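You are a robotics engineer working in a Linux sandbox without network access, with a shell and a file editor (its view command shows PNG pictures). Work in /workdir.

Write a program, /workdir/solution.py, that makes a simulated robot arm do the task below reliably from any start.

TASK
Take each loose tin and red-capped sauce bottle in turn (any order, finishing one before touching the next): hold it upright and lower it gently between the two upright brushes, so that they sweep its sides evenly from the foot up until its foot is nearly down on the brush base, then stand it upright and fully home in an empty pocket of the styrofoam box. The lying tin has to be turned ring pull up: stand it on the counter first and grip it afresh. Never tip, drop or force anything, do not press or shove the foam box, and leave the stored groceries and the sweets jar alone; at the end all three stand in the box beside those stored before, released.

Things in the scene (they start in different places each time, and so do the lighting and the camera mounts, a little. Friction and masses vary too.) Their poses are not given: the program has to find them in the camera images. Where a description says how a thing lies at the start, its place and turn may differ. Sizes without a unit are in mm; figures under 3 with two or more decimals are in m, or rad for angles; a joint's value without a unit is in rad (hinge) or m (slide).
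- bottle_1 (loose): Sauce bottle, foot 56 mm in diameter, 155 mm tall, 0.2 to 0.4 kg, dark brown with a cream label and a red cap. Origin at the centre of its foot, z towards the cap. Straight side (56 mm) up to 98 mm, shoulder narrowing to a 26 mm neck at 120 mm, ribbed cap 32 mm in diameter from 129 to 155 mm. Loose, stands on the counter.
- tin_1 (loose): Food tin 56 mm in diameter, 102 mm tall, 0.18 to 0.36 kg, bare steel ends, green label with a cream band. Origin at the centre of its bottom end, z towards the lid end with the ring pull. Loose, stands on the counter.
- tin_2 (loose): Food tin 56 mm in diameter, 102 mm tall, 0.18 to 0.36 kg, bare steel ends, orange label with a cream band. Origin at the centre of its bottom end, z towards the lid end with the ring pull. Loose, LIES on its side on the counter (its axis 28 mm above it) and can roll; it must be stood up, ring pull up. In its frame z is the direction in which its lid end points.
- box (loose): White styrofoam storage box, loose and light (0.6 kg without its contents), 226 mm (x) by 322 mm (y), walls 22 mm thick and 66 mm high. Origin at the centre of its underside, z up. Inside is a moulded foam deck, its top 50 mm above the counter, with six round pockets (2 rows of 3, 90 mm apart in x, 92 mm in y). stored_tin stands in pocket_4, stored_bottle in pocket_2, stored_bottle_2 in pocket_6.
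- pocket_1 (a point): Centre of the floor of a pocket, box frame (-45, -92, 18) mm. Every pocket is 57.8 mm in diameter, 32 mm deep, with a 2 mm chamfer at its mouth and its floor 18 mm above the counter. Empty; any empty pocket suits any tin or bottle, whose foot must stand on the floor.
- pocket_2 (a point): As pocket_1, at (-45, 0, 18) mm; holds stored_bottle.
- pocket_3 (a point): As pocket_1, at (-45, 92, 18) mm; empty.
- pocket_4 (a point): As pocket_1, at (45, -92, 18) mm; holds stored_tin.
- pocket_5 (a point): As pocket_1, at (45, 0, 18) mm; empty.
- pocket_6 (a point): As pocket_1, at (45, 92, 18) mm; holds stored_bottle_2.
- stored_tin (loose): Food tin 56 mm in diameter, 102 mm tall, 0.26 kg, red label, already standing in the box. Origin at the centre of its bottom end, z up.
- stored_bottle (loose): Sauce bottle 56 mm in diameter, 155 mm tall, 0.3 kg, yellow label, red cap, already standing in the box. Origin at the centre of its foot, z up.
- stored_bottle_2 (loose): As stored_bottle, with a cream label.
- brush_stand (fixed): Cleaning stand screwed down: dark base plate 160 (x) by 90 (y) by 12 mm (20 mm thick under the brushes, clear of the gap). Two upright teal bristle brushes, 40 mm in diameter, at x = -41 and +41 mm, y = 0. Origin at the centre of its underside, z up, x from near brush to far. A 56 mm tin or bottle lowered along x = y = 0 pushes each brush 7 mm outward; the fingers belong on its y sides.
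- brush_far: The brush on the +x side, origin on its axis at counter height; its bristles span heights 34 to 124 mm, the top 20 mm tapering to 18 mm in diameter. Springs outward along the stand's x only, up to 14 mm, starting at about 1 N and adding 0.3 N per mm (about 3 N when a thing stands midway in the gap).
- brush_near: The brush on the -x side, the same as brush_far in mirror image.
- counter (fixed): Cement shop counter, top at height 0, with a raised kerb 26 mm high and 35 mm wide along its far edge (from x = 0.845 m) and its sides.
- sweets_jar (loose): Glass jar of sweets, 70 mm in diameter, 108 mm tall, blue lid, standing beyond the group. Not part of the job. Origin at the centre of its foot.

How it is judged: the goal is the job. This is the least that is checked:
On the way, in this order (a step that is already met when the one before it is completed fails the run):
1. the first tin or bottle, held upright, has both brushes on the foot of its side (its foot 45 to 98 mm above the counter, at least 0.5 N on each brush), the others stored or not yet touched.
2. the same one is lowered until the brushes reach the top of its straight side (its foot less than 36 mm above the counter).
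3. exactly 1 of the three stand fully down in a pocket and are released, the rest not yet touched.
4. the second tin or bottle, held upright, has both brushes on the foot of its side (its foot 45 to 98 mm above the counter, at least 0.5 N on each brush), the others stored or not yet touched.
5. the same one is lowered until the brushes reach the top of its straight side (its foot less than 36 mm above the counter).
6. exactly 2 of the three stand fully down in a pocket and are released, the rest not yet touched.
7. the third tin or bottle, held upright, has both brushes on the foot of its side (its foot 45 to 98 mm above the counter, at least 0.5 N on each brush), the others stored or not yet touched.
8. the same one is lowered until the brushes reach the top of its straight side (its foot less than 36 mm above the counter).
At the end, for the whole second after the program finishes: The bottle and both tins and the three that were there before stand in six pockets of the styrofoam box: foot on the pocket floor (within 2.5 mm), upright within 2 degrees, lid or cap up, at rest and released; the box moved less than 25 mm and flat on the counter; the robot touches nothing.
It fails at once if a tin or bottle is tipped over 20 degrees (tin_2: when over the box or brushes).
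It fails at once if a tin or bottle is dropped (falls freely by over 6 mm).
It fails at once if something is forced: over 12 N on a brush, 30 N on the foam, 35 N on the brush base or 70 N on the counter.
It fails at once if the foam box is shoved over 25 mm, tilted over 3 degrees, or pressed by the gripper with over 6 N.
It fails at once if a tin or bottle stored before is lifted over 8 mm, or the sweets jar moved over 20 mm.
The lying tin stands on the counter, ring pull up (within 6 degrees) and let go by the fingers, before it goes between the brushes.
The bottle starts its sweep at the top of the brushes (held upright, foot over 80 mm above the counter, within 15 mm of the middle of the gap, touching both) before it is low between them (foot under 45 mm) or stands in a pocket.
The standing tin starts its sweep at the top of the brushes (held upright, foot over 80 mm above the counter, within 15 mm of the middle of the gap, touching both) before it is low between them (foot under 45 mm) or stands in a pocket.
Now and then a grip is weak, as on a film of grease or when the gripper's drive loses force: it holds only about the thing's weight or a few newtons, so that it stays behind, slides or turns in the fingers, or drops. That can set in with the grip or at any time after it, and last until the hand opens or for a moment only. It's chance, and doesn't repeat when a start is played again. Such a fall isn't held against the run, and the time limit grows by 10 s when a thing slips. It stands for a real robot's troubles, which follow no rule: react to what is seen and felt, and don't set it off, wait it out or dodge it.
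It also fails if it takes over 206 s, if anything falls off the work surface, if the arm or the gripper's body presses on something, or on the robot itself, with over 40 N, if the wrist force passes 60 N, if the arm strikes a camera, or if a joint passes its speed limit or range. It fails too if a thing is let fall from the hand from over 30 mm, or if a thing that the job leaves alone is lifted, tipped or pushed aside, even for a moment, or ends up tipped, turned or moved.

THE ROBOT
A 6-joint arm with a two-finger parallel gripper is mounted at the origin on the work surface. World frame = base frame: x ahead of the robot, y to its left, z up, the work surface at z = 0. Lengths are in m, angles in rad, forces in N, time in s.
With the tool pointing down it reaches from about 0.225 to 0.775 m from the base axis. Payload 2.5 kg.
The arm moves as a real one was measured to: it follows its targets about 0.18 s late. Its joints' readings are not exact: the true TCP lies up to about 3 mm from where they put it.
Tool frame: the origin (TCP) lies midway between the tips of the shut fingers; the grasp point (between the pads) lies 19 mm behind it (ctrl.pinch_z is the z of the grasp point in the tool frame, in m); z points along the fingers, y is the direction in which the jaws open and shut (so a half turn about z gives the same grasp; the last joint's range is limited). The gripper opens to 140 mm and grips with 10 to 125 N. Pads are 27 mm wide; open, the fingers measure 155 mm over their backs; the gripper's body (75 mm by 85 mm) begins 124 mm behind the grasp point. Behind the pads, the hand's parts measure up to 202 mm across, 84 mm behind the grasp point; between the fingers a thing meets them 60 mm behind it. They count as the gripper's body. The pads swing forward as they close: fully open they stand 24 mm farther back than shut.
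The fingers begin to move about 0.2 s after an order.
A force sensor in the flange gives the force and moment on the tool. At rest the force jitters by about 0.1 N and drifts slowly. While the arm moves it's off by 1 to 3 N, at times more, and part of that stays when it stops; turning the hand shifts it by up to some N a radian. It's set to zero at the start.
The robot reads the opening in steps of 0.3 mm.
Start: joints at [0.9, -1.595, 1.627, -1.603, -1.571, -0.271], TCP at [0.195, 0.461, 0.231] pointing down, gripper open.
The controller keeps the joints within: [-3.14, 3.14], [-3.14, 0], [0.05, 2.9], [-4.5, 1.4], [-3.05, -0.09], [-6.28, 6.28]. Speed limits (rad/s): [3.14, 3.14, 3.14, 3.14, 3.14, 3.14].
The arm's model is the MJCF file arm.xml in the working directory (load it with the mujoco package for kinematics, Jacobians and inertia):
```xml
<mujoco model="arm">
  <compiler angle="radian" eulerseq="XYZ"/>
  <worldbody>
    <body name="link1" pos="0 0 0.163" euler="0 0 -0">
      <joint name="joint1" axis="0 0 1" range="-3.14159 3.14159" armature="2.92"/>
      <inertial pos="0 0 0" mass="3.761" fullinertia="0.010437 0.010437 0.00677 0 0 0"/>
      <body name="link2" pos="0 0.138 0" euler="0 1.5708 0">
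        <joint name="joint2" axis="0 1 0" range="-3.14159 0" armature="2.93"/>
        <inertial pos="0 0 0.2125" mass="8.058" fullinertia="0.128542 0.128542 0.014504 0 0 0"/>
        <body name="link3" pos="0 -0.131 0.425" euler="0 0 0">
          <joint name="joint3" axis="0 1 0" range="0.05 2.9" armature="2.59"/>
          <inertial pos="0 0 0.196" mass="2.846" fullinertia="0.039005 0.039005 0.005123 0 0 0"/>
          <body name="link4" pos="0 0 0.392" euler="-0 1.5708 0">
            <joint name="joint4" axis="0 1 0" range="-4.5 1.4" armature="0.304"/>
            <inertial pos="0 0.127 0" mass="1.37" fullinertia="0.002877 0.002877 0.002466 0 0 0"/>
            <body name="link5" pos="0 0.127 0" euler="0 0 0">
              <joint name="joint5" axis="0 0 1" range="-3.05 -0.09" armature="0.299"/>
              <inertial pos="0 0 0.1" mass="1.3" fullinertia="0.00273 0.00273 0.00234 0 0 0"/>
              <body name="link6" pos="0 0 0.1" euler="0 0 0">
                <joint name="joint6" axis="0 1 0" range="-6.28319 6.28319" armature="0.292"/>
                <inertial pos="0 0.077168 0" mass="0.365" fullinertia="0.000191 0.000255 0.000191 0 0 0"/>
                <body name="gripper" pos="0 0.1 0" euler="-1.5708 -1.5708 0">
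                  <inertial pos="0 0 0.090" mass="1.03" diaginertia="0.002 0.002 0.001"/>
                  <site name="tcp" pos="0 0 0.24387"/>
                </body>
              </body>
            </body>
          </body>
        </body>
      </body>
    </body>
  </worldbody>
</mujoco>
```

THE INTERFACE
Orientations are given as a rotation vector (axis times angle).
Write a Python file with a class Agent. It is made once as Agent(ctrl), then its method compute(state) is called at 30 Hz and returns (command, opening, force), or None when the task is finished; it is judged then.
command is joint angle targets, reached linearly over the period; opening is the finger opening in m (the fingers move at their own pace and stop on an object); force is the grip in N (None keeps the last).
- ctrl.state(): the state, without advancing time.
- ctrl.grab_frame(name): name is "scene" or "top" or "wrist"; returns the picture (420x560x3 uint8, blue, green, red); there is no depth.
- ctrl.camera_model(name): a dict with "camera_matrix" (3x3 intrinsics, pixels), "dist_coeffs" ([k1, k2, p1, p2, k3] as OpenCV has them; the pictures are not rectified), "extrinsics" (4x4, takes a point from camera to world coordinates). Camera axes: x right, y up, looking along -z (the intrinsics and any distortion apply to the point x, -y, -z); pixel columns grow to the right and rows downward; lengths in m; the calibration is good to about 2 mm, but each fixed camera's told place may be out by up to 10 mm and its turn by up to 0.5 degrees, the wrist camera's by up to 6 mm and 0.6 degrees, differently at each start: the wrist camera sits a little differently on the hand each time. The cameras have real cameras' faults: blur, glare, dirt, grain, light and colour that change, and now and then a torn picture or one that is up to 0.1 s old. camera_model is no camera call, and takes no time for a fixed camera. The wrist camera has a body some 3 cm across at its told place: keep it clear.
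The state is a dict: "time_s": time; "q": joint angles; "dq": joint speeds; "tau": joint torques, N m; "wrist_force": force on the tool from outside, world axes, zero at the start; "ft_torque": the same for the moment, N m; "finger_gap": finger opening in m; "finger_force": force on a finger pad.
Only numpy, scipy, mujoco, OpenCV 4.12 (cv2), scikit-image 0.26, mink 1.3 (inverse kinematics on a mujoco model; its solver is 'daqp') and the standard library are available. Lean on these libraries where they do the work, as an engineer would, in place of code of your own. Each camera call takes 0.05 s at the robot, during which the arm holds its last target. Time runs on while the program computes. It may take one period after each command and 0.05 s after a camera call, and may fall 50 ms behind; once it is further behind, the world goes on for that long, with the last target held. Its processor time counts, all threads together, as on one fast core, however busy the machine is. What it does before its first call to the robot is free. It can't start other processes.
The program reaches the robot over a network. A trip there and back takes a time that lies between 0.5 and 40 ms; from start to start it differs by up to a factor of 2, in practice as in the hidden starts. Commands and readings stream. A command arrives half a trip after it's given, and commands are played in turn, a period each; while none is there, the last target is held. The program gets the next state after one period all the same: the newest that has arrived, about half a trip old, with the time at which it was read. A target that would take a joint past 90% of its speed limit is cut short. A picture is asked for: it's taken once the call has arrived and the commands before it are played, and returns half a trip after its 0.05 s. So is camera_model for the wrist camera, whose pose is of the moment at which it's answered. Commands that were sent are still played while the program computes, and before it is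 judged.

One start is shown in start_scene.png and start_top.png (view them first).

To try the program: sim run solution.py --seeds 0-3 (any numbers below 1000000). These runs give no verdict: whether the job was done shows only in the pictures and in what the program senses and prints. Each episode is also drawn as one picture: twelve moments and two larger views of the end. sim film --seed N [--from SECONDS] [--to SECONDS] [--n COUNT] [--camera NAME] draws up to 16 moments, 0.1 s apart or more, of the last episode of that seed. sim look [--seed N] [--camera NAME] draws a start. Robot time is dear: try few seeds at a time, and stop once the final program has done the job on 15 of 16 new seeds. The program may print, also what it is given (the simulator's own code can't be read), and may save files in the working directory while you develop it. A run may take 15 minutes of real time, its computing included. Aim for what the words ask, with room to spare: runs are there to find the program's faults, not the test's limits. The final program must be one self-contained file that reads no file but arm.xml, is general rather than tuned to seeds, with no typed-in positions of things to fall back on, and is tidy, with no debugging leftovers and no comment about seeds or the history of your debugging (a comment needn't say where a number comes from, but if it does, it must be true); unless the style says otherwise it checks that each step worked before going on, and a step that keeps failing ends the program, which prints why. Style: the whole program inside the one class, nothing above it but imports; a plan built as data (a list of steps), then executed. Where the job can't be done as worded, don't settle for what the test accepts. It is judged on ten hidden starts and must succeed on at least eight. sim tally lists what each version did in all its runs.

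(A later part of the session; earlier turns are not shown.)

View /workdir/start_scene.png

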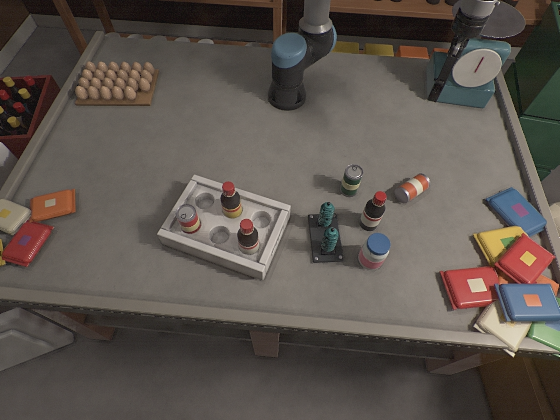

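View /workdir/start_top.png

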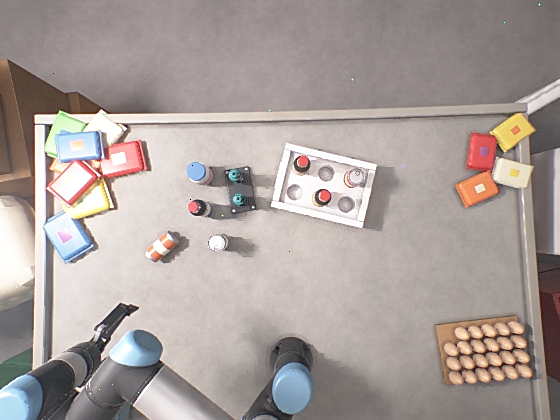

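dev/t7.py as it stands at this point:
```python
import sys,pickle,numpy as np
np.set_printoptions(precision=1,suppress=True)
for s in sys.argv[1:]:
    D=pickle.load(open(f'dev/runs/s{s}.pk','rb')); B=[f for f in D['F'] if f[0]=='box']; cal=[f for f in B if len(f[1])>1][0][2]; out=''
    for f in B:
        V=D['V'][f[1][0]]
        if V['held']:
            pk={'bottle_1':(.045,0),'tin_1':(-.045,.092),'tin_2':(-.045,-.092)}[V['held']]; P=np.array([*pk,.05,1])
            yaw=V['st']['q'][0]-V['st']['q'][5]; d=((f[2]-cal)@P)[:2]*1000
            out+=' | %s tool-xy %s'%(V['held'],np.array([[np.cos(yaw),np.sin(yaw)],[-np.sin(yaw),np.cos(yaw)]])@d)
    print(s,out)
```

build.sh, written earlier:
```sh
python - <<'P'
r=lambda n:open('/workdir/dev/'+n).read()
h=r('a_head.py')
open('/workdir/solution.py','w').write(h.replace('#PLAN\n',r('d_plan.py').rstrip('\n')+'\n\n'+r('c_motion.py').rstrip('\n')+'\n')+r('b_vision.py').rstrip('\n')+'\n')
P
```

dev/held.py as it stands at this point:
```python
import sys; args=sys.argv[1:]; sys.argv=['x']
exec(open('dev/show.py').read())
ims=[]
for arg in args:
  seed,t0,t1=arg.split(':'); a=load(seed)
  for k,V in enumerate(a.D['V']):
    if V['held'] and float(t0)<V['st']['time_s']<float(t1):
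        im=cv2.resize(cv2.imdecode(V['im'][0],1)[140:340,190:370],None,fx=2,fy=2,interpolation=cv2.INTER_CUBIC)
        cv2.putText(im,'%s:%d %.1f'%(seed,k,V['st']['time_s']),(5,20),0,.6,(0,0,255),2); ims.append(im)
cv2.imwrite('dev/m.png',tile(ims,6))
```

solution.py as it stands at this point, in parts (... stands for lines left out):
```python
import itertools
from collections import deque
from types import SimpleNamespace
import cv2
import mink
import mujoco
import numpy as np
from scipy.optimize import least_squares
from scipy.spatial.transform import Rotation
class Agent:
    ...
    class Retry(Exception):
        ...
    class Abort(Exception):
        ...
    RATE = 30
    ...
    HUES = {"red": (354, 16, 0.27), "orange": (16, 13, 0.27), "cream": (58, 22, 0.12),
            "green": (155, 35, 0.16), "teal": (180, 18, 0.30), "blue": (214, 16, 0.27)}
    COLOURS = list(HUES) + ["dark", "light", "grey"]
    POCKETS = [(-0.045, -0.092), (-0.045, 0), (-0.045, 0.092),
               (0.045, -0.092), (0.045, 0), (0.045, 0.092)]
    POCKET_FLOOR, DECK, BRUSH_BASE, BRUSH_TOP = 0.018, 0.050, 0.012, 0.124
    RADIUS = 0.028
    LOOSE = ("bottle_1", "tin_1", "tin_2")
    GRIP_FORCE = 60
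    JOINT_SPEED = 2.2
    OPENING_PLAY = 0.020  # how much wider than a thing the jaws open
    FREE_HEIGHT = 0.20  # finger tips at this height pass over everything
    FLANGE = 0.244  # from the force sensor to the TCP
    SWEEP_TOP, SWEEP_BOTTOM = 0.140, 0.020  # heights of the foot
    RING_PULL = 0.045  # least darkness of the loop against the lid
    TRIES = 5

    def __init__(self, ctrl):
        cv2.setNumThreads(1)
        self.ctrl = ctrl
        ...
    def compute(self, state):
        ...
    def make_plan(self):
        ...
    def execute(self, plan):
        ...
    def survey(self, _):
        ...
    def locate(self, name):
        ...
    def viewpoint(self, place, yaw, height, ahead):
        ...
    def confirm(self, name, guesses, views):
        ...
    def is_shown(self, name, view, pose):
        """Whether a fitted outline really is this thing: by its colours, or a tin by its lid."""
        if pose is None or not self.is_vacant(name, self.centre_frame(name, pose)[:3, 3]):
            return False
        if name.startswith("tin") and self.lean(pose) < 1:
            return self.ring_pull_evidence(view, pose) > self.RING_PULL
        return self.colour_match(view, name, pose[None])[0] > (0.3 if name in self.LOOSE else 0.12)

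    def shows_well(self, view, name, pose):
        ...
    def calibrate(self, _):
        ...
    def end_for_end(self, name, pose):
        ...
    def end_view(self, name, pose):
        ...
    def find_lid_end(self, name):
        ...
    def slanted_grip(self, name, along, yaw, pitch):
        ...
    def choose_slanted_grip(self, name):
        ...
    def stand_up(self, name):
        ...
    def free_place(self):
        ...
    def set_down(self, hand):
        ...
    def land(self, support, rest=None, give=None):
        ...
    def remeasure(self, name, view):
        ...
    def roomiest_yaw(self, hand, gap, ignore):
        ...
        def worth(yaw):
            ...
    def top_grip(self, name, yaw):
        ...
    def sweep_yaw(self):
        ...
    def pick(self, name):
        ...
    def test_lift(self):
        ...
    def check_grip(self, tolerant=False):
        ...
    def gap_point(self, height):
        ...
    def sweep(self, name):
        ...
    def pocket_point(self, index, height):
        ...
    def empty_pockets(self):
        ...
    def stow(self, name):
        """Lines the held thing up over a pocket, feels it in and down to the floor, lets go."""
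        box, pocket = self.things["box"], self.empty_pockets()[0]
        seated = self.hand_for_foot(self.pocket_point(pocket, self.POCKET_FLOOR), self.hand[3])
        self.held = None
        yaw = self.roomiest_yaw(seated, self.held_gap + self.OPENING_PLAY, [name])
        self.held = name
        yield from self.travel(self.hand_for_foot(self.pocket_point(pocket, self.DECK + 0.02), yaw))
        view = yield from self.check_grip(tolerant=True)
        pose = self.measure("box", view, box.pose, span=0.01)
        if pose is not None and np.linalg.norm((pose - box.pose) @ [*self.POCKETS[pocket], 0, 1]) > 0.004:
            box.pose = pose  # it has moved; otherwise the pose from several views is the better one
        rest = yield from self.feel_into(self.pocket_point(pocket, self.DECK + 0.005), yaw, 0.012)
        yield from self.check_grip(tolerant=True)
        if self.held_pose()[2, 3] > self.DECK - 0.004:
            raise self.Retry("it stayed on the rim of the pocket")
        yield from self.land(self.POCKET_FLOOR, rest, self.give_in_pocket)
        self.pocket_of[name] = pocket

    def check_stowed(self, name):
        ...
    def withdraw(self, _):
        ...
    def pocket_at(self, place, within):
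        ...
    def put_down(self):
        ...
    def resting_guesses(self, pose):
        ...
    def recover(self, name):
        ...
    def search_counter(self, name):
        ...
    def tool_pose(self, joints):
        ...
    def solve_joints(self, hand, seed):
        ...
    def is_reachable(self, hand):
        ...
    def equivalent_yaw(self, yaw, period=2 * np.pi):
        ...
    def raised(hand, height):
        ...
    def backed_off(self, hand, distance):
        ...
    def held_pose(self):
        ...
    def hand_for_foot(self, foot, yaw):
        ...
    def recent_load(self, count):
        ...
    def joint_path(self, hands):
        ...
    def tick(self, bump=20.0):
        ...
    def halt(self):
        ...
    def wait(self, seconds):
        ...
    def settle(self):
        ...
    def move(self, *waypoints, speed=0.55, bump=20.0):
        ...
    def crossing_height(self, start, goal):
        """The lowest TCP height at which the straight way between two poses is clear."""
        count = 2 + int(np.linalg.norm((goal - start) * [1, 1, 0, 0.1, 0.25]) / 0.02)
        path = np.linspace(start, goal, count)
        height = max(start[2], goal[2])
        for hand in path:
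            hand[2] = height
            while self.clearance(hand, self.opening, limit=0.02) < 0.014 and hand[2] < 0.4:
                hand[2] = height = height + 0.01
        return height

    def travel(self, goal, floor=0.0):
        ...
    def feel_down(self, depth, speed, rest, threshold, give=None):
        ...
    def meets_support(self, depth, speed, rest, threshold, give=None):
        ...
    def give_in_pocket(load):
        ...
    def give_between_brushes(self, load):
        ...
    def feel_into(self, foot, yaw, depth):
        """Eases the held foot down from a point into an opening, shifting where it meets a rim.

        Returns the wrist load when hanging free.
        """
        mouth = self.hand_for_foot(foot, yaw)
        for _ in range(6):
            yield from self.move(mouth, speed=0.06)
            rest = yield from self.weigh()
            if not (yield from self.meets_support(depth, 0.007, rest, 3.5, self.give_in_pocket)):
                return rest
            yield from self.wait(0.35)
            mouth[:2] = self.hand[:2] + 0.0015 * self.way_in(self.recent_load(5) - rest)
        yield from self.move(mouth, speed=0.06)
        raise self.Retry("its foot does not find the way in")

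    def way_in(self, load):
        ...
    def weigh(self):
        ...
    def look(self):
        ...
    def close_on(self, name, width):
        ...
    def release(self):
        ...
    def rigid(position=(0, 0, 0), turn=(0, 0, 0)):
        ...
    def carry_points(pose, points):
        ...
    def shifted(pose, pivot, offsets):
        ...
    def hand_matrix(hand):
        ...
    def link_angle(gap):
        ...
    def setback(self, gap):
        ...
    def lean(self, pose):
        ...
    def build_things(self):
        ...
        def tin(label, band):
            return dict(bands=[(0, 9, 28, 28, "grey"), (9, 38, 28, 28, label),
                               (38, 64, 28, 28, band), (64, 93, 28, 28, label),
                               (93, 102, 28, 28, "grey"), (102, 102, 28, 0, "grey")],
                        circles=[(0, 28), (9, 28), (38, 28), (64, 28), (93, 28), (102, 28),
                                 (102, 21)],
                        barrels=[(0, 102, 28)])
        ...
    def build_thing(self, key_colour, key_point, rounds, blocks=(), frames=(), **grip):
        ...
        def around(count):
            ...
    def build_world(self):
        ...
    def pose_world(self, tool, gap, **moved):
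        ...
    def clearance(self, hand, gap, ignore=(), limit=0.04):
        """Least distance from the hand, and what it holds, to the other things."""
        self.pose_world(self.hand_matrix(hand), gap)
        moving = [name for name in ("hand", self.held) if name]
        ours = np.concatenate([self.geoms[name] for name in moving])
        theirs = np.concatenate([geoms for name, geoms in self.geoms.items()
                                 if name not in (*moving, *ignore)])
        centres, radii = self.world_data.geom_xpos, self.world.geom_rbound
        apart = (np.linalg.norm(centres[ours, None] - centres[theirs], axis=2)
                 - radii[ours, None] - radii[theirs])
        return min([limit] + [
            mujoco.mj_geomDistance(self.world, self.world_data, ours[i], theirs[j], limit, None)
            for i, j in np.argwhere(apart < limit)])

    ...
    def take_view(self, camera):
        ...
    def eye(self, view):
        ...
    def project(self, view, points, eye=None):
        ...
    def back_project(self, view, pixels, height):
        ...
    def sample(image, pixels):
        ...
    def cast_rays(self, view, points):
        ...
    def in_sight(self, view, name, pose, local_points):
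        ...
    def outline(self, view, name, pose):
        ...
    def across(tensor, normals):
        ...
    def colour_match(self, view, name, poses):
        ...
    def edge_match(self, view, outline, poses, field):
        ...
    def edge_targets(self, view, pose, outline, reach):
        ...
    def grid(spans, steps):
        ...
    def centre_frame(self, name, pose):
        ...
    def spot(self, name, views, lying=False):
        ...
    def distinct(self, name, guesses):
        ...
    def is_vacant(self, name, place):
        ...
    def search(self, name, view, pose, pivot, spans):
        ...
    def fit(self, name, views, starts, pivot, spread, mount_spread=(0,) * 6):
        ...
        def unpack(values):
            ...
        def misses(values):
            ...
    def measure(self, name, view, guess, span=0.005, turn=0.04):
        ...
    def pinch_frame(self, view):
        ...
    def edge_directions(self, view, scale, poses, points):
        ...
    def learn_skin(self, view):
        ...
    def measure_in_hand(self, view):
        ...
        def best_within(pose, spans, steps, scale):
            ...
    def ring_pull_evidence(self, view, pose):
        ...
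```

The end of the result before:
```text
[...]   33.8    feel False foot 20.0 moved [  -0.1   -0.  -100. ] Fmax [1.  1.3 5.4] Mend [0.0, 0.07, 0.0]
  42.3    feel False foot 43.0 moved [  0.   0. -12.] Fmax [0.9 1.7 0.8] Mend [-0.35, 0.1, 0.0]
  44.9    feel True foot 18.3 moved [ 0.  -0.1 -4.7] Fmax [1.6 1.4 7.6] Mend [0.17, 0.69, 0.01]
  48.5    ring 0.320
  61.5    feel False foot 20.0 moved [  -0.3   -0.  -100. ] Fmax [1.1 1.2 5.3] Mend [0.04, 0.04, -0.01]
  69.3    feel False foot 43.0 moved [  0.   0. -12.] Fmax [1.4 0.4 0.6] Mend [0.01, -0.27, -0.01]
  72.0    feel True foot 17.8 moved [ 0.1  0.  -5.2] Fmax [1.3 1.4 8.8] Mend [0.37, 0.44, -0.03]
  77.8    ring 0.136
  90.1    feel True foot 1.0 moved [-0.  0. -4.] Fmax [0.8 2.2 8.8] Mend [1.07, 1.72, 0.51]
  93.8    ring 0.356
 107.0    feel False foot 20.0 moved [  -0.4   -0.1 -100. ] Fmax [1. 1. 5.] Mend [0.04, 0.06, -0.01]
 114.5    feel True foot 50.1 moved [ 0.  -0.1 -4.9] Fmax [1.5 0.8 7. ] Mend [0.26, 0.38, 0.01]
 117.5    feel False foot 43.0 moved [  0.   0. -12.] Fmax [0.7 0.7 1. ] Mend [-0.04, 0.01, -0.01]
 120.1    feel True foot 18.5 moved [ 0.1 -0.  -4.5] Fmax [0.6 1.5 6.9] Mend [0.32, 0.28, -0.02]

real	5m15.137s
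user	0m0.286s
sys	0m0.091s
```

```bash
cd /workdir; cat > dev/t7.py <<'E'
import sys,pickle,numpy as np,re
np.set_printoptions(precision=1,suppress=True)
for s in sys.argv[1:]:
    D=pickle.load(open(f'dev/runs/s{s}.pk','rb')); B=[f for f in D['F'] if f[0]=='box']; cal=[f for f in B if len(f[1])>1][0][2]; out=''
    for f in B:
        V=D['V'][f[1][0]]
        if V['held']:
            n=V['held']; pk={'bottle_1':(.045,0),'tin_1':(-.045,.092),'tin_2':(-.045,-.092)}[n]; P=np.array([*pk,0,1])
            d=((f[2]-cal)@P)[:2]*1000
            W=[W for W in D['V'][f[1][0]:] if not W['held']][0]
            rel=[l for l in D['L'] if l[0]<W['st']['time_s']-1.0][-1][5]; yaw=rel[3]; ih=V['in_hand'][:2,3]
            foot=rel[:2]+np.array([[np.cos(yaw),np.sin(yaw)],[np.sin(yaw),-np.cos(yaw)]])@ih
            seen=[g for g in D['F'] if g[0]==n][-1][2]
            print(s,n,'yaw %4.0f'%np.degrees(yaw),'local',d,'felt',(foot-(cal@P)[:2])*1000,'seen after',(seen[:3,3]-(cal@P)[:3])*1000,'inhand',ih*1000)
E
python dev/t7.py 11 18 19 7 5 1 0
```

```text
11 bottle_1 yaw    5 local [-0.5 -0.5] felt [0.  0.1] seen after [-0.6 -0.2 15. ] inhand [-0.6  0. ]
11 tin_1 yaw    5 local [1.3 1.3] felt [0. 0.] seen after [-1.  -0.1 11.9] inhand [-0.4  0.2]
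11 tin_2 yaw    5 local [-0.9  1.4] felt [-1.5  0.5] seen after [-1.5  0.3 14.2] inhand [-0.1  0.1]
18 bottle_1 yaw   13 local [-0.1  0.2] felt [-0.   0.2] seen after [-0.8  0.3 15.2] inhand [-0.3  0.1]
18 tin_1 yaw   13 local [0.1 0.1] felt [0. 0.] seen after [-1.  -0.4 12. ] inhand [-0.1 -0.3]
18 tin_2 yaw   13 local [0.  0.6] felt [-1.2 -0.5] seen after [-1.2 -0.4 13.6] inhand [-0.5 -0.1]
19 bottle_1 yaw   12 local [-0.2 -0.8] felt [0.  0.1] seen after [-0.6 -0.1 16.4] inhand [-0.5  0.3]
19 tin_1 yaw   12 local [1.7 1.4] felt [ 0. -0.] seen after [-0.8 -0.4 13.2] inhand [-0.   0.3]
19 tin_2 yaw   12 local [-0.4  0.7] felt [-0.1  0.2] seen after [-0.8  0.2 13.2] inhand [-0.3  0.3]
7 bottle_1 yaw    9 local [-0.1 -1.2] felt [ 0.  -0.1] seen after [-0.9 -0.7 15. ] inhand [-0.1  0.3]
7 tin_1 yaw   39 local [ 1.4 -0. ] felt [0.1 0. ] seen after [-0.6 -0.8 12.4] inhand [-0.2  0.5]
7 tin_2 yaw   39 local [-1.3  0.7] felt [-1.1  0.9] seen after [-1.6  0.2 13.5] inhand [-0.2  0.5]
5 bottle_1 yaw   11 local [-0.2 -1. ] felt [-0.2 -0.9] seen after [-0.5 -1.4 15.7] inhand [-0.4  0.2]
5 tin_1 yaw   31 local [ 0.6 -0. ] felt [0.7 0. ] seen after [ 0.1 -0.8 13.2] inhand [-0.5  0.2]
5 tin_2 yaw   31 local [-1.1  1.1] felt [-2.1  0.1] seen after [-1.9 -0.3 13.5] inhand [-0.   0.1]
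1 bottle_1 yaw    8 local [-0.1 -1.6] felt [ 2.6 -1.1] seen after [-0.9 -1.3 15.8] inhand [-0.1  0.5]
1 tin_1 yaw   38 local [ 1.6 -0. ] felt [0.1 0.6] seen after [-0.2 -0.1 14.5] inhand [0.1 0.4]
1 tin_2 yaw   38 local [-1.7  0.9] felt [-3.6 -0.1] seen after [-3.2 -0.2 14. ] inhand [-0.1  0.5]
0 bottle_1 yaw   23 local [ 0.  -3.6] felt [ 0.  -3.2] seen after [-0.8 -2.8 12.2] inhand [-0.6  0.8]
0 tin_1 yaw   23 local [ 1.6 -0.8] felt [ 1.7 -0.7] seen after [ 1.  -0.7 13.7] inhand [0.9 0.7]
0 tin_2 yaw   23 local [-0.9  0.6] felt [-0.9  0.6] seen after [-1.9 -0.3 11.2] inhand [-0.6  0.8]
```

```bash
cd /workdir; cat > dev/t9.py <<'E'
import sys; sys.argv=['x']
exec(open('dev/show.py').read())
from scipy.optimize import least_squares
import collections
res=collections.defaultdict(list)
for seed in (11,18,19,7,5,17,9):
  a=load(seed)
  for n,ks,p,sh,m in a.D['F']:
    V=a.D['V'][ks[0]]
    if n[:3]!='tin' or ks[0]<7: continue
    v=a.view(ks[0]); a.mount=m; pts,nr=a.outline(v,n,p)
    tg,d,st=a.edge_targets(v,p,(pts,nr),3); px=a.project(v,a.carry_points(p,pts)); lying=p[2,2]<.5
    rad=pts*[1,1,0]; rad/=np.linalg.norm(rad,axis=1,keepdims=True)
    Jr=((a.project(v,a.carry_points(p,pts+rad*.001))-px)*nr).sum(1); Jz=((a.project(v,a.carry_points(p,pts+[0,0,.001]))-px)*nr).sum(1)
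    key=np.round(np.c_[pts[:,2],np.hypot(*pts[:,:2].T)]*1000,1)
    for k in [(0,28),(9,28),(38,28),(64,28),(93,28),(102,28),(102,21)]:
        s=(key==k).all(1)&(st>.4)
        if s.sum()>8:
            if not lying: res[('stand r',k)].append(np.median(d[s]/Jr[s]))
            elif (abs(Jz[s])>.4).sum()>5: s&=abs(Jz)>.4; res[('lie z',k)].append(np.median(d[s]/Jz[s]))
    s=~np.isin(key[:,0],[0,9,38,64,93,102])&(st>.4)
    if s.sum()>8: res[('sil',lying)].append(np.median(d[s]/Jr[s]))
    if V['held'] and not lying:
        th=a.things[n]; E,Bar=th.edges,th.barrels; th.edges=E[E[:,2]>.1]; th.barrels=Bar[:0]
        q,_=a.fit(n,[v],[p],a.pinch_frame(v),(.002,.001,0,0,0,0)); th.edges,th.barrels=E,Bar
        print(seed,n,(np.linalg.inv(v.tool)@p)[:2,3]*1000,(np.linalg.inv(v.tool)@q)[:2,3]*1000)
for k in sorted(res,key=str): print(k,len(res[k]),'%.2f +- %.2f'%(np.median(res[k]),np.std(res[k])))
E
python dev/t9.py
```

```text
11 tin_1 [-0.4027  0.1766] [-0.2419  0.0288]
11 tin_2 [-0.089   0.1377] [ 0.1507 -0.1205]
18 tin_1 [-0.1307 -0.3143] [ 0.0958 -0.4969]
18 tin_2 [-0.5312 -0.0707] [ 0.0384 -0.2335]
19 tin_1 [-0.0182  0.3203] [0.0755 0.2027]
19 tin_2 [-0.2948  0.3103] [-0.1013  0.1741]
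7 tin_1 [-0.2479  0.5498] [-0.0315  0.4747]
7 tin_2 [-0.1648  0.5489] [0.0628 0.4846]
5 tin_1 [0.5978 0.1196] [0.7552 0.0748]
5 tin_1 [-0.5252  0.2111] [-0.5303  0.0911]
5 tin_2 [0.1385 0.0878] [0.6703 0.3668]
5 tin_2 [-0.0479  0.201 ] [0.5638 0.4933]
5 tin_2 [-0.0282  0.1144] [0.6274 0.4364]
17 tin_1 [-0.1041  0.2427] [0.133  0.1819]
17 tin_2 [-0.6148  0.3332] [-0.5525  0.2327]
9 tin_1 [-0.3183  0.2762] [-0.2124  0.1052]
9 tin_2 [-0.4373  0.3544] [0.0456 0.0761]
('lie z', (0, 28)) 36 -0.35 +- 0.80
('lie z', (102, 21)) 26 -1.26 +- 1.55
('lie z', (102, 28)) 36 -0.07 +- 0.45
('lie z', (38, 28)) 36 0.92 +- 1.44
('lie z', (64, 28)) 36 1.54 +- 1.50
('lie z', (9, 28)) 36 -0.96 +- 0.79
('lie z', (93, 28)) 36 0.20 +- 0.44
('sil', np.False_) 58 -0.05 +- 0.28
('sil', np.True_) 36 0.14 +- 0.20
('stand r', (0, 28)) 41 -0.21 +- 0.65
('stand r', (102, 21)) 58 -0.25 +- 0.37
('stand r', (102, 28)) 59 -0.33 +- 0.29
('stand r', (38, 28)) 57 0.13 +- 0.42
('stand r', (64, 28)) 58 -0.43 +- 0.68
('stand r', (9, 28)) 41 -0.23 +- 0.57
('stand r', (93, 28)) 58 -0.21 +- 0.52
```

```bash
cd /workdir; python - <<'E'
p='dev/a_head.py'; s=open(p).read()
s=s.replace("""circles=[(0, 28), (9, 28), (38, 28), (64, 28), (93, 28), (102, 28),
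                                 (102, 21)],""","""circles=[(0, 28), (8, 28), (39, 28), (65, 28), (93, 28), (101.2, 27.8),
                                 (101, 21)],""").replace("(9, 38, 28, 28, label)","(8, 39, 28, 28, label)").replace("(0, 9, 28, 28","(0, 8, 28, 28").replace("(38, 64, 28, 28, band), (64, 93","(39, 65, 28, 28, band), (65, 93").replace("barrels=[(0, 102, 28)]","barrels=[(0, 101.3, 28)]")
s=s.replace('''moving = [name for name in ("hand", self.held) if name]''','''moving = [name for name in ("hand", self.held) if name and name not in ignore]''')
s=s.replace("SWEEP_TOP, SWEEP_BOTTOM = 0.140","SAG = 0.020  # room left under a carried thing in case it slides\n    SWEEP_TOP, SWEEP_BOTTOM = 0.155")
open(p,'w').write(s)
p='dev/c_motion.py'; s=open(p).read()
s=s.replace('''        height = max(start[2], goal[2])
        for hand in path:
            hand[2] = height
            while self.clearance(hand, self.opening, limit=0.02) < 0.014 and hand[2] < 0.4:
                hand[2] = height = height + 0.01
        return height
''','''        sag, gap = (self.SAG, self.held_gap) if self.held else (0, self.opening)
        height = max(start[2], goal[2]) - sag
        for hand in path:
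            hand[2] = height
            while self.clearance(hand, gap, limit=0.02) < 0.009 and height < 0.4:
                hand[2] = height = height + 0.005
        return height + sag
''').replace("< 0.009 and","< (0.010 if self.held else 0.018) and").replace("yield from self.move(mouth, speed=0.06)\n            rest","yield from self.move(mouth, speed=0.06, bump=6)\n            rest")
s=s.replace('''        sag, gap = (self.SAG, self.held_gap) if self.held else (0, self.opening)
''','''        sag, gap, room = (self.SAG, self.held_gap, 0.01) if self.held else (0, self.opening, 0.018)
''').replace("< (0.010 if self.held else 0.018) and","< room and")
open(p,'w').write(s)
p='dev/d_plan.py'; s=open(p).read()
s=s.replace('''        self.held = None
        yaw = self.roomiest_yaw(seated, self.held_gap + self.OPENING_PLAY, [name])
        self.held = name
''','''        yaw = self.roomiest_yaw(seated, self.held_gap + self.OPENING_PLAY, [name])
''').replace("self.DECK + 0.02), yaw))","self.DECK + 0.03), yaw))").replace("(0.3 if name in self.LOOSE else 0.12)","(0.2 if name in self.LOOSE else 0.1)")
open(p,'w').write(s)
E
sh dev/build.sh; for n in jar bottle_1 stand box; do echo $n $(for f in dev/runs/s*.txt; do awk -v n=$n '$2=="fit" && $3==n && $1<22 {print $(NF-2) "/" $NF}' $f; done | sort | head -8) " | " $(for f in dev/runs/s*.txt; do awk -v n=$n '$2=="fit" && $3==n && $1<22 {print $NF}' $f; done | sort | head -6); done; sed -n 1,460p solution.py
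```

```text
jar 0.52/0.25 0.54/0.22 0.56/0.26 0.56/0.28 0.57/0.75 0.58/0.74 0.59/0.63 0.59/0.64  |  0.17 0.17 0.17 0.17 0.17 0.17
bottle_1 0.58/0.75 0.73/0.55 0.74/0.55 0.74/0.55 0.74/0.73 0.75/0.37 0.75/0.62 0.76/0.67  |  0.35 0.35 0.35 0.35 0.35 0.35
stand 0.66/0.94 0.68/0.92 0.72/0.91 0.74/0.94 0.75/0.93 0.76/0.92 0.77/0.84 0.78/0.84  |  0.81 0.81 0.83 0.83 0.84 0.84
box 0.52/0.69 0.53/0.68 0.55/0.65 0.55/0.65 0.58/0.49 0.59/0.51 0.59/0.68 0.60/0.59  |  0.28 0.32 0.32 0.33 0.35 0.36
import itertools
from collections import deque
from types import SimpleNamespace

import cv2
import mink
import mujoco
import numpy as np
from scipy.optimize import least_squares
from scipy.spatial.transform import Rotation


class Agent:
    """Sweeps two tins and a bottle between the brushes and stands them in the foam box.

    Things are found roughly by colour in the fixed cameras and then exactly by fitting
    their known shapes to the edges in wrist pictures. Every step is a generator that
    yields once per control period. A hand pose is (x, y, z, yaw, pitch) of the TCP, with
    the jaw axis level; the pose of a thing is a 4x4 matrix.
    """

    class Retry(Exception):
        """A step did not work; the thing in hand is begun afresh."""

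    class Abort(Exception):
        """The job cannot go on."""

    RATE = 30
    # hue and its spread in degrees, and the saturation that counts in full
    HUES = {"red": (354, 16, 0.27), "orange": (16, 13, 0.27), "cream": (58, 22, 0.12),
            "green": (155, 35, 0.16), "teal": (180, 18, 0.30), "blue": (214, 16, 0.27)}
    COLOURS = list(HUES) + ["dark", "light", "grey"]
    POCKETS = [(-0.045, -0.092), (-0.045, 0), (-0.045, 0.092),
               (0.045, -0.092), (0.045, 0), (0.045, 0.092)]
    POCKET_FLOOR, DECK, BRUSH_BASE, BRUSH_TOP = 0.018, 0.050, 0.012, 0.124
    RADIUS = 0.028
    LOOSE = ("bottle_1", "tin_1", "tin_2")
    GRIP_FORCE = 60
    JOINT_SPEED = 2.2
    OPENING_PLAY = 0.020  # how much wider than a thing the jaws open
    FREE_HEIGHT = 0.20  # finger tips at this height pass over everything
    FLANGE = 0.244  # from the force sensor to the TCP
    SAG = 0.020  # room left under a carried thing in case it slides
    SWEEP_TOP, SWEEP_BOTTOM = 0.155, 0.020  # heights of the foot
    RING_PULL = 0.045  # least darkness of the loop against the lid
    TRIES = 5

    def __init__(self, ctrl):
        cv2.setNumThreads(1)
        self.ctrl = ctrl
        self.arm = mink.Configuration(mujoco.MjModel.from_xml_path("arm.xml"))
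        self.tcp_task = mink.FrameTask("tcp", "site", position_cost=1.0, orientation_cost=0.3)
        self.things = self.build_things()
        self.build_world()
        self.held = self.in_hand = self.held_gap = self.skin = None
        self.guesses, self.views, self.swept, self.pocket_of = {}, [], set(), {}
        self.loads = deque(maxlen=10)

        self.cameras = {name: ctrl.camera_model(name) for name in ("top", "scene", "wrist")}
        self.state = ctrl.state()
        self.joints, self.opening = np.array(self.state["q"]), self.state["finger_gap"]
        tool = self.tool_pose(self.joints)
        self.mount = np.linalg.inv(tool) @ self.cameras["wrist"]["extrinsics"]
        self.hand = np.array([*tool[:3, 3], np.arctan2(tool[1, 0], tool[0, 0]), 0.0])
        self.home = self.hand.copy()
        self.script = self.execute(self.make_plan())

    def compute(self, state):
        self.state = state
        self.loads.append(np.append(state["wrist_force"], state["ft_torque"]))
        try:
            next(self.script)
        except StopIteration:
            return None
        return self.joints, self.opening, self.GRIP_FORCE

    # ------------------------------------------------------------------ the plan

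    def make_plan(self):
        """The steps as (action, thing). The tall bottle goes first, which clears the way."""
        plan = [(self.survey, "box"), (self.locate, "box"), (self.calibrate, "box")]
        plan += [(self.locate, name) for name in ("stand", "tin_1", "jar", "tin_2", "bottle_1")]
        for name in self.LOOSE:
            plan += [(action, name) for action in
                     (self.stand_up, self.pick, self.sweep, self.stow, self.check_stowed)]
        return plan + [(self.withdraw, "box")]

    def execute(self, plan):
        """Runs the plan. After a failed step the thing is put down, found and begun afresh."""
        failures = dict.fromkeys(self.things, 0)
        index, recovering = 0, False
        while index < len(plan):
            action, name = plan[index]
            try:
                if recovering:
                    yield from self.recover(name)
                    resume = self.check_stowed if name in self.pocket_of else self.stand_up
                    index, recovering = plan.index((resume, name)), False
                else:
                    yield from action(name)
                    index += 1
            except self.Retry as reason:
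                print(f"{self.state['time_s']:.1f} s, {action.__name__} {name}: {reason}")
                failures[name] += 1
                recovering = name in self.LOOSE and action != self.locate
                if failures[name] >= self.TRIES:
                    print(f"Stopped: {name} failed {self.TRIES} times.")
                    return
            except self.Abort as reason:
                print(f"Stopped at {action.__name__} {name}: {reason}.")
                return
        print("Done: all three were swept and stand in the box.")

    # ------------------------------------------------------------------ steps: finding

    def survey(self, _):
        """Makes first guesses at everything from the fixed cameras, the most striking first."""
        yield from self.settle()
        views = [self.take_view(camera) for camera in ("top", "scene")]
        for name in ("box", "stand", "jar", "bottle_1", "tin_2", "tin_1"):
            self.guesses[name] = self.spot(name, views, lying=name == "tin_2")
            if self.guesses[name]:
                self.things[name].pose = self.guesses[name][0][1]

    def locate(self, name):
        """Confirms a guess with the wrist camera, or else looks for the thing in its pictures."""
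        if (yield from self.confirm(name, self.guesses.pop(name, []), self.views)):
            return
        views = self.views + [self.take_view(camera) for camera in ("top", "scene")]
        guesses = [guess for view in views for guess in self.spot(name, [view], name == "tin_2")]
        if not (yield from self.confirm(name, self.distinct(name, guesses), [])):
            yield from self.travel(self.home, floor=0.28)
            raise self.Retry("it was not found")

    def viewpoint(self, place, yaw, height, ahead):
        """A hand pose from which a place is seen ahead of the fingers, drawn into reach."""
        position = place[:2] - ahead * np.array([np.cos(yaw), np.sin(yaw)])
        position *= np.clip(np.linalg.norm(position), 0.28, 0.70) / np.linalg.norm(position)
        return np.array([*position, height, yaw, 0])

    def confirm(self, name, guesses, views):
        """Tries the guesses in the wrist camera and takes the first that it bears out.

        An earlier view is used if it shows the whole thing; new ones are added to views. The
        stand is seen from right above its gap, so that errors in its two halves cancel.
        """
        for _, guess in guesses[:3]:
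            view = next((view for view in views[::-1] if self.shows_well(view, name, guess)), None)
            if view is None or name == "stand":
                centre = self.centre_frame(name, guess)[:3, 3]
                if name in ("box", "stand"):
                    yaw = self.equivalent_yaw(np.arctan2(guess[1, 0], guess[0, 0]), np.pi)
                    hand = self.viewpoint(centre, yaw, 0.26 if name == "box" else 0.2, 0.065)
                else:
                    yaw = self.equivalent_yaw(np.arctan2(centre[1], centre[0]))
                    hand = self.viewpoint(centre, yaw, 0.26, 0.12)
                yield from self.travel(hand, self.FREE_HEIGHT)
                view = yield from self.look()
                views.append(view)
            pose = self.measure(name, view, guess, span=0.025, turn=0.12)
            if self.is_shown(name, view, pose):
                self.things[name].pose = pose
                return True
        return False

    def is_shown(self, name, view, pose):
        """Whether a fitted outline really is this thing: by its colours, or a tin by its lid."""
        if pose is None or not self.is_vacant(name, self.centre_frame(name, pose)[:3, 3]):
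            return False
        if name.startswith("tin") and self.lean(pose) < 1:
            return self.ring_pull_evidence(view, pose) > self.RING_PULL
        return self.colour_match(view, name, pose[None])[0] > (0.2 if name in self.LOOSE else 0.1)

    def shows_well(self, view, name, pose):
        pixels = self.project(view, self.carry_points(pose, self.things[name].edges[:, :3]))
        across = np.abs(pixels[:, 0] - view.matrix[0, 2])
        return np.all((pixels[:, 1] > 20) & (across < 240) & ((pixels[:, 1] < 225) | (
            (pixels[:, 1] < 300) & (across < 100))))

    def calibrate(self, _):
        """Finds the wrist camera's place on the hand from views of the box at several turns."""
        box = self.things["box"]
        views, starts = [self.take_view("wrist")], [box.pose]
        facing = self.equivalent_yaw(np.arctan2(box.pose[1, 0], box.pose[0, 0]), np.pi)
        for turn, height in ((-np.pi / 2, 0.32), (np.pi / 2, 0.20), (0, 0.20)):
            yield from self.move(self.viewpoint(box.pose[:3, 3], facing + turn, height, 0.05))
            view = yield from self.look()
            pose = self.measure("box", view, box.pose, span=0.02)
            if pose is not None:
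                views.append(view)
                starts.append(pose)
        told_mount = self.mount
        pose, share = self.fit("box", views, starts, self.centre_frame("box", box.pose),
                               (0.01, 0.01, 0.001, 0.001, 0.001, 0.05), (0.003,) * 3 + (0.005,) * 3)
        if len(views) < 3 or share < 0.5:
            self.mount = told_mount
            raise self.Retry("the views of the box do not agree")
        box.pose = self.rigid((*pose[:2, 3], 0), (0, 0, np.arctan2(pose[1, 0], pose[0, 0])))

    # ------------------------------------------------------------------ steps: standing up

    def end_for_end(self, name, pose):
        return pose @ self.rigid((0, 0, self.things[name].height), (0, np.pi, 0))

    def end_view(self, name, pose):
        """The best hand pose from which to see the lid end of a lying tin, and its worth."""
        lid, axis = pose[:3, 3] + self.things[name].height * pose[:3, 2], pose[:3, 2]
        face = self.things[name].edges[:, :3]
        face = face[face[:, 2] == face[:, 2].max()] * [0.7, 0.7, 1]
        yaw = self.equivalent_yaw(np.arctan2(axis[1], axis[0]), np.pi)
        side = np.sign(axis[0] * np.cos(yaw) + axis[1] * np.sin(yaw))
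        options = [(0.0, None)]
        for slant, distance in itertools.product((0.7, 0.55, 0.4), (0.33, 0.39)):
            hand = np.array([0, 0, 0, yaw, side * slant])
            eye = lid + distance * (np.sin(slant) * axis + [0, 0, np.cos(slant)])
            hand[:3] = eye - (self.hand_matrix(hand) @ self.mount)[:3, 3]
            if self.clearance(hand, self.opening) > 0.025 and self.is_reachable(hand):
                view = SimpleNamespace(tool=self.hand_matrix(hand), gap=self.opening, fixed=None,
                                       matrix=np.array(self.cameras["wrist"]["camera_matrix"]))
                seen = self.in_sight(view, name, pose, face).mean()
                options.append((seen ** 3 * np.sin(slant) / distance, hand))
        return max(options, key=lambda option: option[0])

    def find_lid_end(self, name):
        """Looks at the ends of a lying tin and turns its pose so that z points to the ring pull."""
        thing = self.things[name]
        ends = [thing.pose, self.end_for_end(name, thing.pose)]
        ends.sort(key=lambda pose: pose[:2, 2] @ pose[:2, 3])
        seen = []
        for pose in ends:
            worth, hand = self.end_view(name, pose)
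            if worth < 0.3:
                continue
            yield from self.travel(hand)
            view = yield from self.look()
            pose = self.measure(name, view, pose, span=0.01)
            if pose is not None:
                seen.append((self.ring_pull_evidence(view, pose), pose))
                if seen[-1][0] > 2.5 * self.RING_PULL:
                    break
        if not seen:
            raise self.Retry("neither end of the lying tin can be seen")
        evidence, pose = max(seen, key=lambda entry: entry[0])
        if len(seen) == 1 and evidence < self.RING_PULL:
            pose = self.end_for_end(name, pose)
        thing.pose = pose

    def slanted_grip(self, name, along, yaw, pitch):
        """The hand pose that grips a lying thing at a distance along it from its foot."""
        pose = self.things[name].pose
        hand = np.array([*pose[:3, 3] + along * pose[:3, 2] + [0, 0, 0.003], yaw, pitch])
        return self.backed_off(hand, self.ctrl.pinch_z - self.setback(2 * self.RADIUS))

    def choose_slanted_grip(self, name):
        """Where along it, at what yaw and pitch and with what opening to grip a lying thing."""
        thing = self.things[name]
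        heading = np.arctan2(thing.pose[1, 2], thing.pose[0, 2])
        options = []
        for along, slant, side, play in itertools.product(
                (0.06, 0.04, 0.08), np.radians(range(15, 50, 5)), (1, -1), (1, 0.6)):
            if (thing.height - along) * np.sin(slant) + thing.width / 2 * np.cos(slant) > 0.055:
                continue  # its top end would meet the gripper's body
            yaw = self.equivalent_yaw(heading + (side < 0) * np.pi)
            grip = self.slanted_grip(name, along, yaw, side * slant)
            gap = 2 * self.RADIUS + play * self.OPENING_PLAY
            room = min(self.clearance(self.backed_off(grip, distance), gap, [name], 0.012)
                       for distance in (0, 0.025, 0.05, 0.075))
            worth = (100 * room + 2 * play - abs(slant - 0.7) - 25 * abs(along - 0.06)
                     - 0.1 * abs(yaw - self.hand[3]))
            if room > 0.003:
                options.append((worth, along, grip, gap))
        for _, along, grip, gap in sorted(options, key=lambda option: -option[0]):
            if self.is_reachable(grip) and self.is_reachable(self.backed_off(grip, 0.075)):
                return along, grip, gap
        raise self.Abort("there is no room to grip it where it lies")

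    def stand_up(self, name):
        """Grips a lying thing aslant from its top end, turns it upright and sets it down."""
        thing = self.things[name]
        if self.lean(thing.pose) < 1:
            return
        self.opening = 2 * self.RADIUS + self.OPENING_PLAY
        if name.startswith("tin"):
            yield from self.find_lid_end(name)
        along, grip, self.opening = self.choose_slanted_grip(name)
        yield from self.travel(self.backed_off(grip, 0.075))
        self.remeasure(name, (yield from self.look()))
        heading = np.arctan2(thing.pose[1, 2], thing.pose[0, 2])
        grip = self.slanted_grip(name, along, self.equivalent_yaw(heading, np.pi), grip[4])
        yield from self.move(self.backed_off(grip, 0.07), grip, speed=0.12, bump=8)
        yield from self.close_on(name, 2 * self.RADIUS)
        yield from self.test_lift()
        yield from self.set_down(self.free_place())
        yield from self.move(self.backed_off(self.hand, 0.08), speed=0.25)

    def free_place(self):
        """The hand pose that stands the held thing on a roomy spot of the counter nearby.

        Neither the spot nor the way there comes near the brushes or the box.
        """
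        centre = self.centre_frame(self.held, self.held_pose())[:2, 3]
        spots = centre + self.grid((0.36, 0.36, 0, 0, 0, 0), (0.04, 1))[:, :2]
        reach = np.linalg.norm(spots, axis=1)
        usable = (spots[:, 0] > 0.25) & (np.abs(spots[:, 1]) < 0.48) & (reach > 0.33) & (reach < 0.68)
        for name, room in (("stand", 0.17), ("box", 0.28)):
            apart = np.linalg.norm(np.linspace(centre, spots, 12) - self.things[name].pose[:2, 3], axis=2)
            usable &= (apart[-1] > room) & (apart.min(axis=0) > np.minimum(apart[0], room) - 0.02)
        options = sorted(itertools.product(spots[usable], np.pi / 4 * np.arange(-3, 5)),
                         key=lambda option: np.linalg.norm(option[0] - centre) + 0.08 * abs(option[1]))
        for spot, turn in options:
            hand = self.hand_for_foot(np.append(spot, 0), self.equivalent_yaw(self.hand[3] + turn))
            way = (hand, self.backed_off(hand, 0.09), self.raised((hand + self.hand) / 2, 0.05))
            if (self.clearance(hand, 0.08) > 0.03 and self.clearance(way[1], 0.08) > 0.02
                    and all(map(self.is_reachable, way))):
                return hand
        raise self.Abort("there is no free spot to stand it on")

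    def set_down(self, hand):
        """Takes the held thing to a hand pose in which it stands, feels for support, lets go."""
        foot = (self.hand_matrix(hand) @ self.in_hand)[:3, 3]
        yield from self.travel(self.raised(hand, 0.02), floor=hand[2] + 0.025)
        yield from self.check_grip(tolerant=True)
        hand = self.hand_for_foot(foot, hand[3])
        if abs(hand[4]) > 1.35 or not self.is_reachable(hand):
            raise self.Abort("it has turned too far in the fingers to be stood up")
        yield from self.move(self.raised(hand, 0.02), speed=0.1, bump=10)
        yield from self.land(foot[2])

    def land(self, support, rest=None, give=None):
        """Lowers the held thing until it stands on a support at this height, then lets go."""
        thing = self.things[self.held]
        rest = (yield from self.weigh()) if rest is None else rest
        for _ in range(3):
            fall = self.held_pose()[2, 3] - support - 0.005
            if fall > 0.002 and (yield from self.meets_support(fall, 0.02, rest, 7.0, give)):
                break
            if (yield from self.meets_support(0.012, 0.005, rest, 5.0, give)):
                break
            # A weak grip passes on little force: the thing stops and the fingers slide on.
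            height = self.held_pose()[2, 3]
            yield from self.check_grip(tolerant=True)
            if height + 0.0025 < self.held_pose()[2, 3] < support + 0.005:
                break
        else:
            raise self.Retry("it met no support")
        yield from self.wait(0.15)
        if self.held_pose()[2, 3] > support + 0.008:
            yield from self.check_grip(tolerant=True)
        if self.held_pose()[2, 3] > support + 0.008:
            yield from self.move(self.raised(self.hand, 0.003))
            raise self.Retry("it stopped short of its support")
        yield from self.release()
        thing.pose = self.rigid((*thing.pose[:2, 3], support))

    # ------------------------------------------------------------------ steps: the job

    def remeasure(self, name, view):
        pose = self.measure(name, view, self.things[name].pose, span=0.01)
        if pose is None:
            raise self.Retry("it is not seen where it should be")
        self.things[name].pose = pose

    def roomiest_yaw(self, hand, gap, ignore):
        """The yaw that leaves the fingers most room on their way down to a hand pose."""
        def worth(yaw):
            room = min(self.clearance(np.array([*hand[:2], hand[2] + height, yaw, 0]), gap, ignore,
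                                      0.015) for height in (0, 0.03))
            return 100 * room - 0.1 * abs(yaw - hand[3]), room, yaw
        _, room, yaw = max(worth(hand[3] + turn) for turn in np.pi / 18 * np.arange(-9, 10))
        if room < 0.002:
            raise self.Abort("there is no room for the fingers")
        return yaw

    def top_grip(self, name, yaw):
        thing = self.things[name]
        height = thing.height - thing.depth - self.setback(thing.width)
        return np.array([*thing.pose[:3, 3] + height * thing.pose[:3, 2], yaw, 0])

    def sweep_yaw(self):
        """The yaw that puts the fingers on the y sides of the brush stand."""
        pose = self.things["stand"].pose
        return self.equivalent_yaw(np.arctan2(pose[1, 0], pose[0, 0]), np.pi)

    def pick(self, name):
        """Grips a standing thing from above: a tin by its side, the bottle by its cap."""
        thing = self.things[name]
        self.opening = thing.width + self.OPENING_PLAY
        yaw = self.roomiest_yaw(self.top_grip(name, self.sweep_yaw()), self.opening, [name])
        yield from self.travel(self.raised(self.top_grip(name, yaw), thing.depth + 0.035))
        view = yield from self.look()
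        self.remeasure(name, view)
        if name.startswith("tin") and self.ring_pull_evidence(view, thing.pose) < self.RING_PULL:
            raise self.Retry("no ring pull shows on top")
        grip = self.top_grip(name, yaw)
        yield from self.move(self.raised(grip, thing.depth + 0.02), grip, speed=0.13, bump=8)
        yield from self.close_on(name, thing.width)
        yield from self.test_lift()

    def test_lift(self):
        """Lifts a little and checks that the thing came along; if not, puts it back."""
        yield from self.move(self.raised(self.hand, 0.012), speed=0.06)
        try:
            yield from self.check_grip()
        except self.Retry:
            if self.held:
                lay = self.things[self.held].pose
                yield from self.feel_down(0.012, 0.008, (yield from self.weigh()), 5.0)
                self.in_hand = np.linalg.inv(self.hand_matrix(self.hand)) @ lay
                yield from self.release()
            raise

    def check_grip(self, tolerant=False):
        """Measures the thing in the hand and returns the view. A slip fails unless tolerant."""
        view = yield from self.look()
        before, now = self.in_hand, self.measure_in_hand(view)
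        if not tolerant and self.state["finger_force"] < 0.5 * self.GRIP_FORCE:
            raise self.Retry("the grip has lost its force")
        if now is None:
            if tolerant:
                return view
            raise self.Retry("it is not seen between the fingers")
        pinch = np.array([[0, 0, self.ctrl.pinch_z]])
        slid = np.linalg.norm(self.carry_points(now @ np.linalg.inv(before), pinch) - pinch)
        turned = np.linalg.norm(now[:3, 2] - before[:3, 2])
        if slid > 0.0028 or turned > 0.035:
            self.in_hand = now
            if not tolerant:
                raise self.Retry(f"it slid {1000 * slid:.0f} mm and turned "
                                 f"{np.degrees(turned):.0f} degrees in the fingers")
        return view

    def gap_point(self, height):
        return np.append(self.things["stand"].pose[:2, 3], height)

    def sweep(self, name):
        """Lowers the held thing between the brushes, from above their tips nearly to the base."""
        if name in self.swept:
            return
        yaw = self.sweep_yaw()
        yield from self.travel(self.hand_for_foot(self.gap_point(self.SWEEP_TOP), yaw))
        yield from self.check_grip()
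        rest = yield from self.feel_into(self.gap_point(self.BRUSH_TOP + 0.005), yaw, 0.009)
        push = yield from self.feel_down(self.held_pose()[2, 3] - self.SWEEP_BOTTOM, 0.022, rest,
                                         9.0, self.give_between_brushes)
        if push > 9.0:
            yield from self.move(self.raised(self.hand, 0.003))
            raise self.Retry("it jammed between the brushes")
        yield from self.check_grip()
        if push < 1.5:
            raise self.Retry("the brushes were not felt")
        self.swept.add(name)
        yield from self.move(self.raised(self.hand, self.SWEEP_TOP - self.SWEEP_BOTTOM), speed=0.12)
        yield from self.check_grip()

    def pocket_point(self, index, height):
        local = np.array([[*self.POCKETS[index], height]])
        return np.append(self.carry_points(self.things["box"].pose, local)[0, :2], height)

    def empty_pockets(self):
        """The pocket amid the stored things comes first: it suits the high grip on the bottle."""
```

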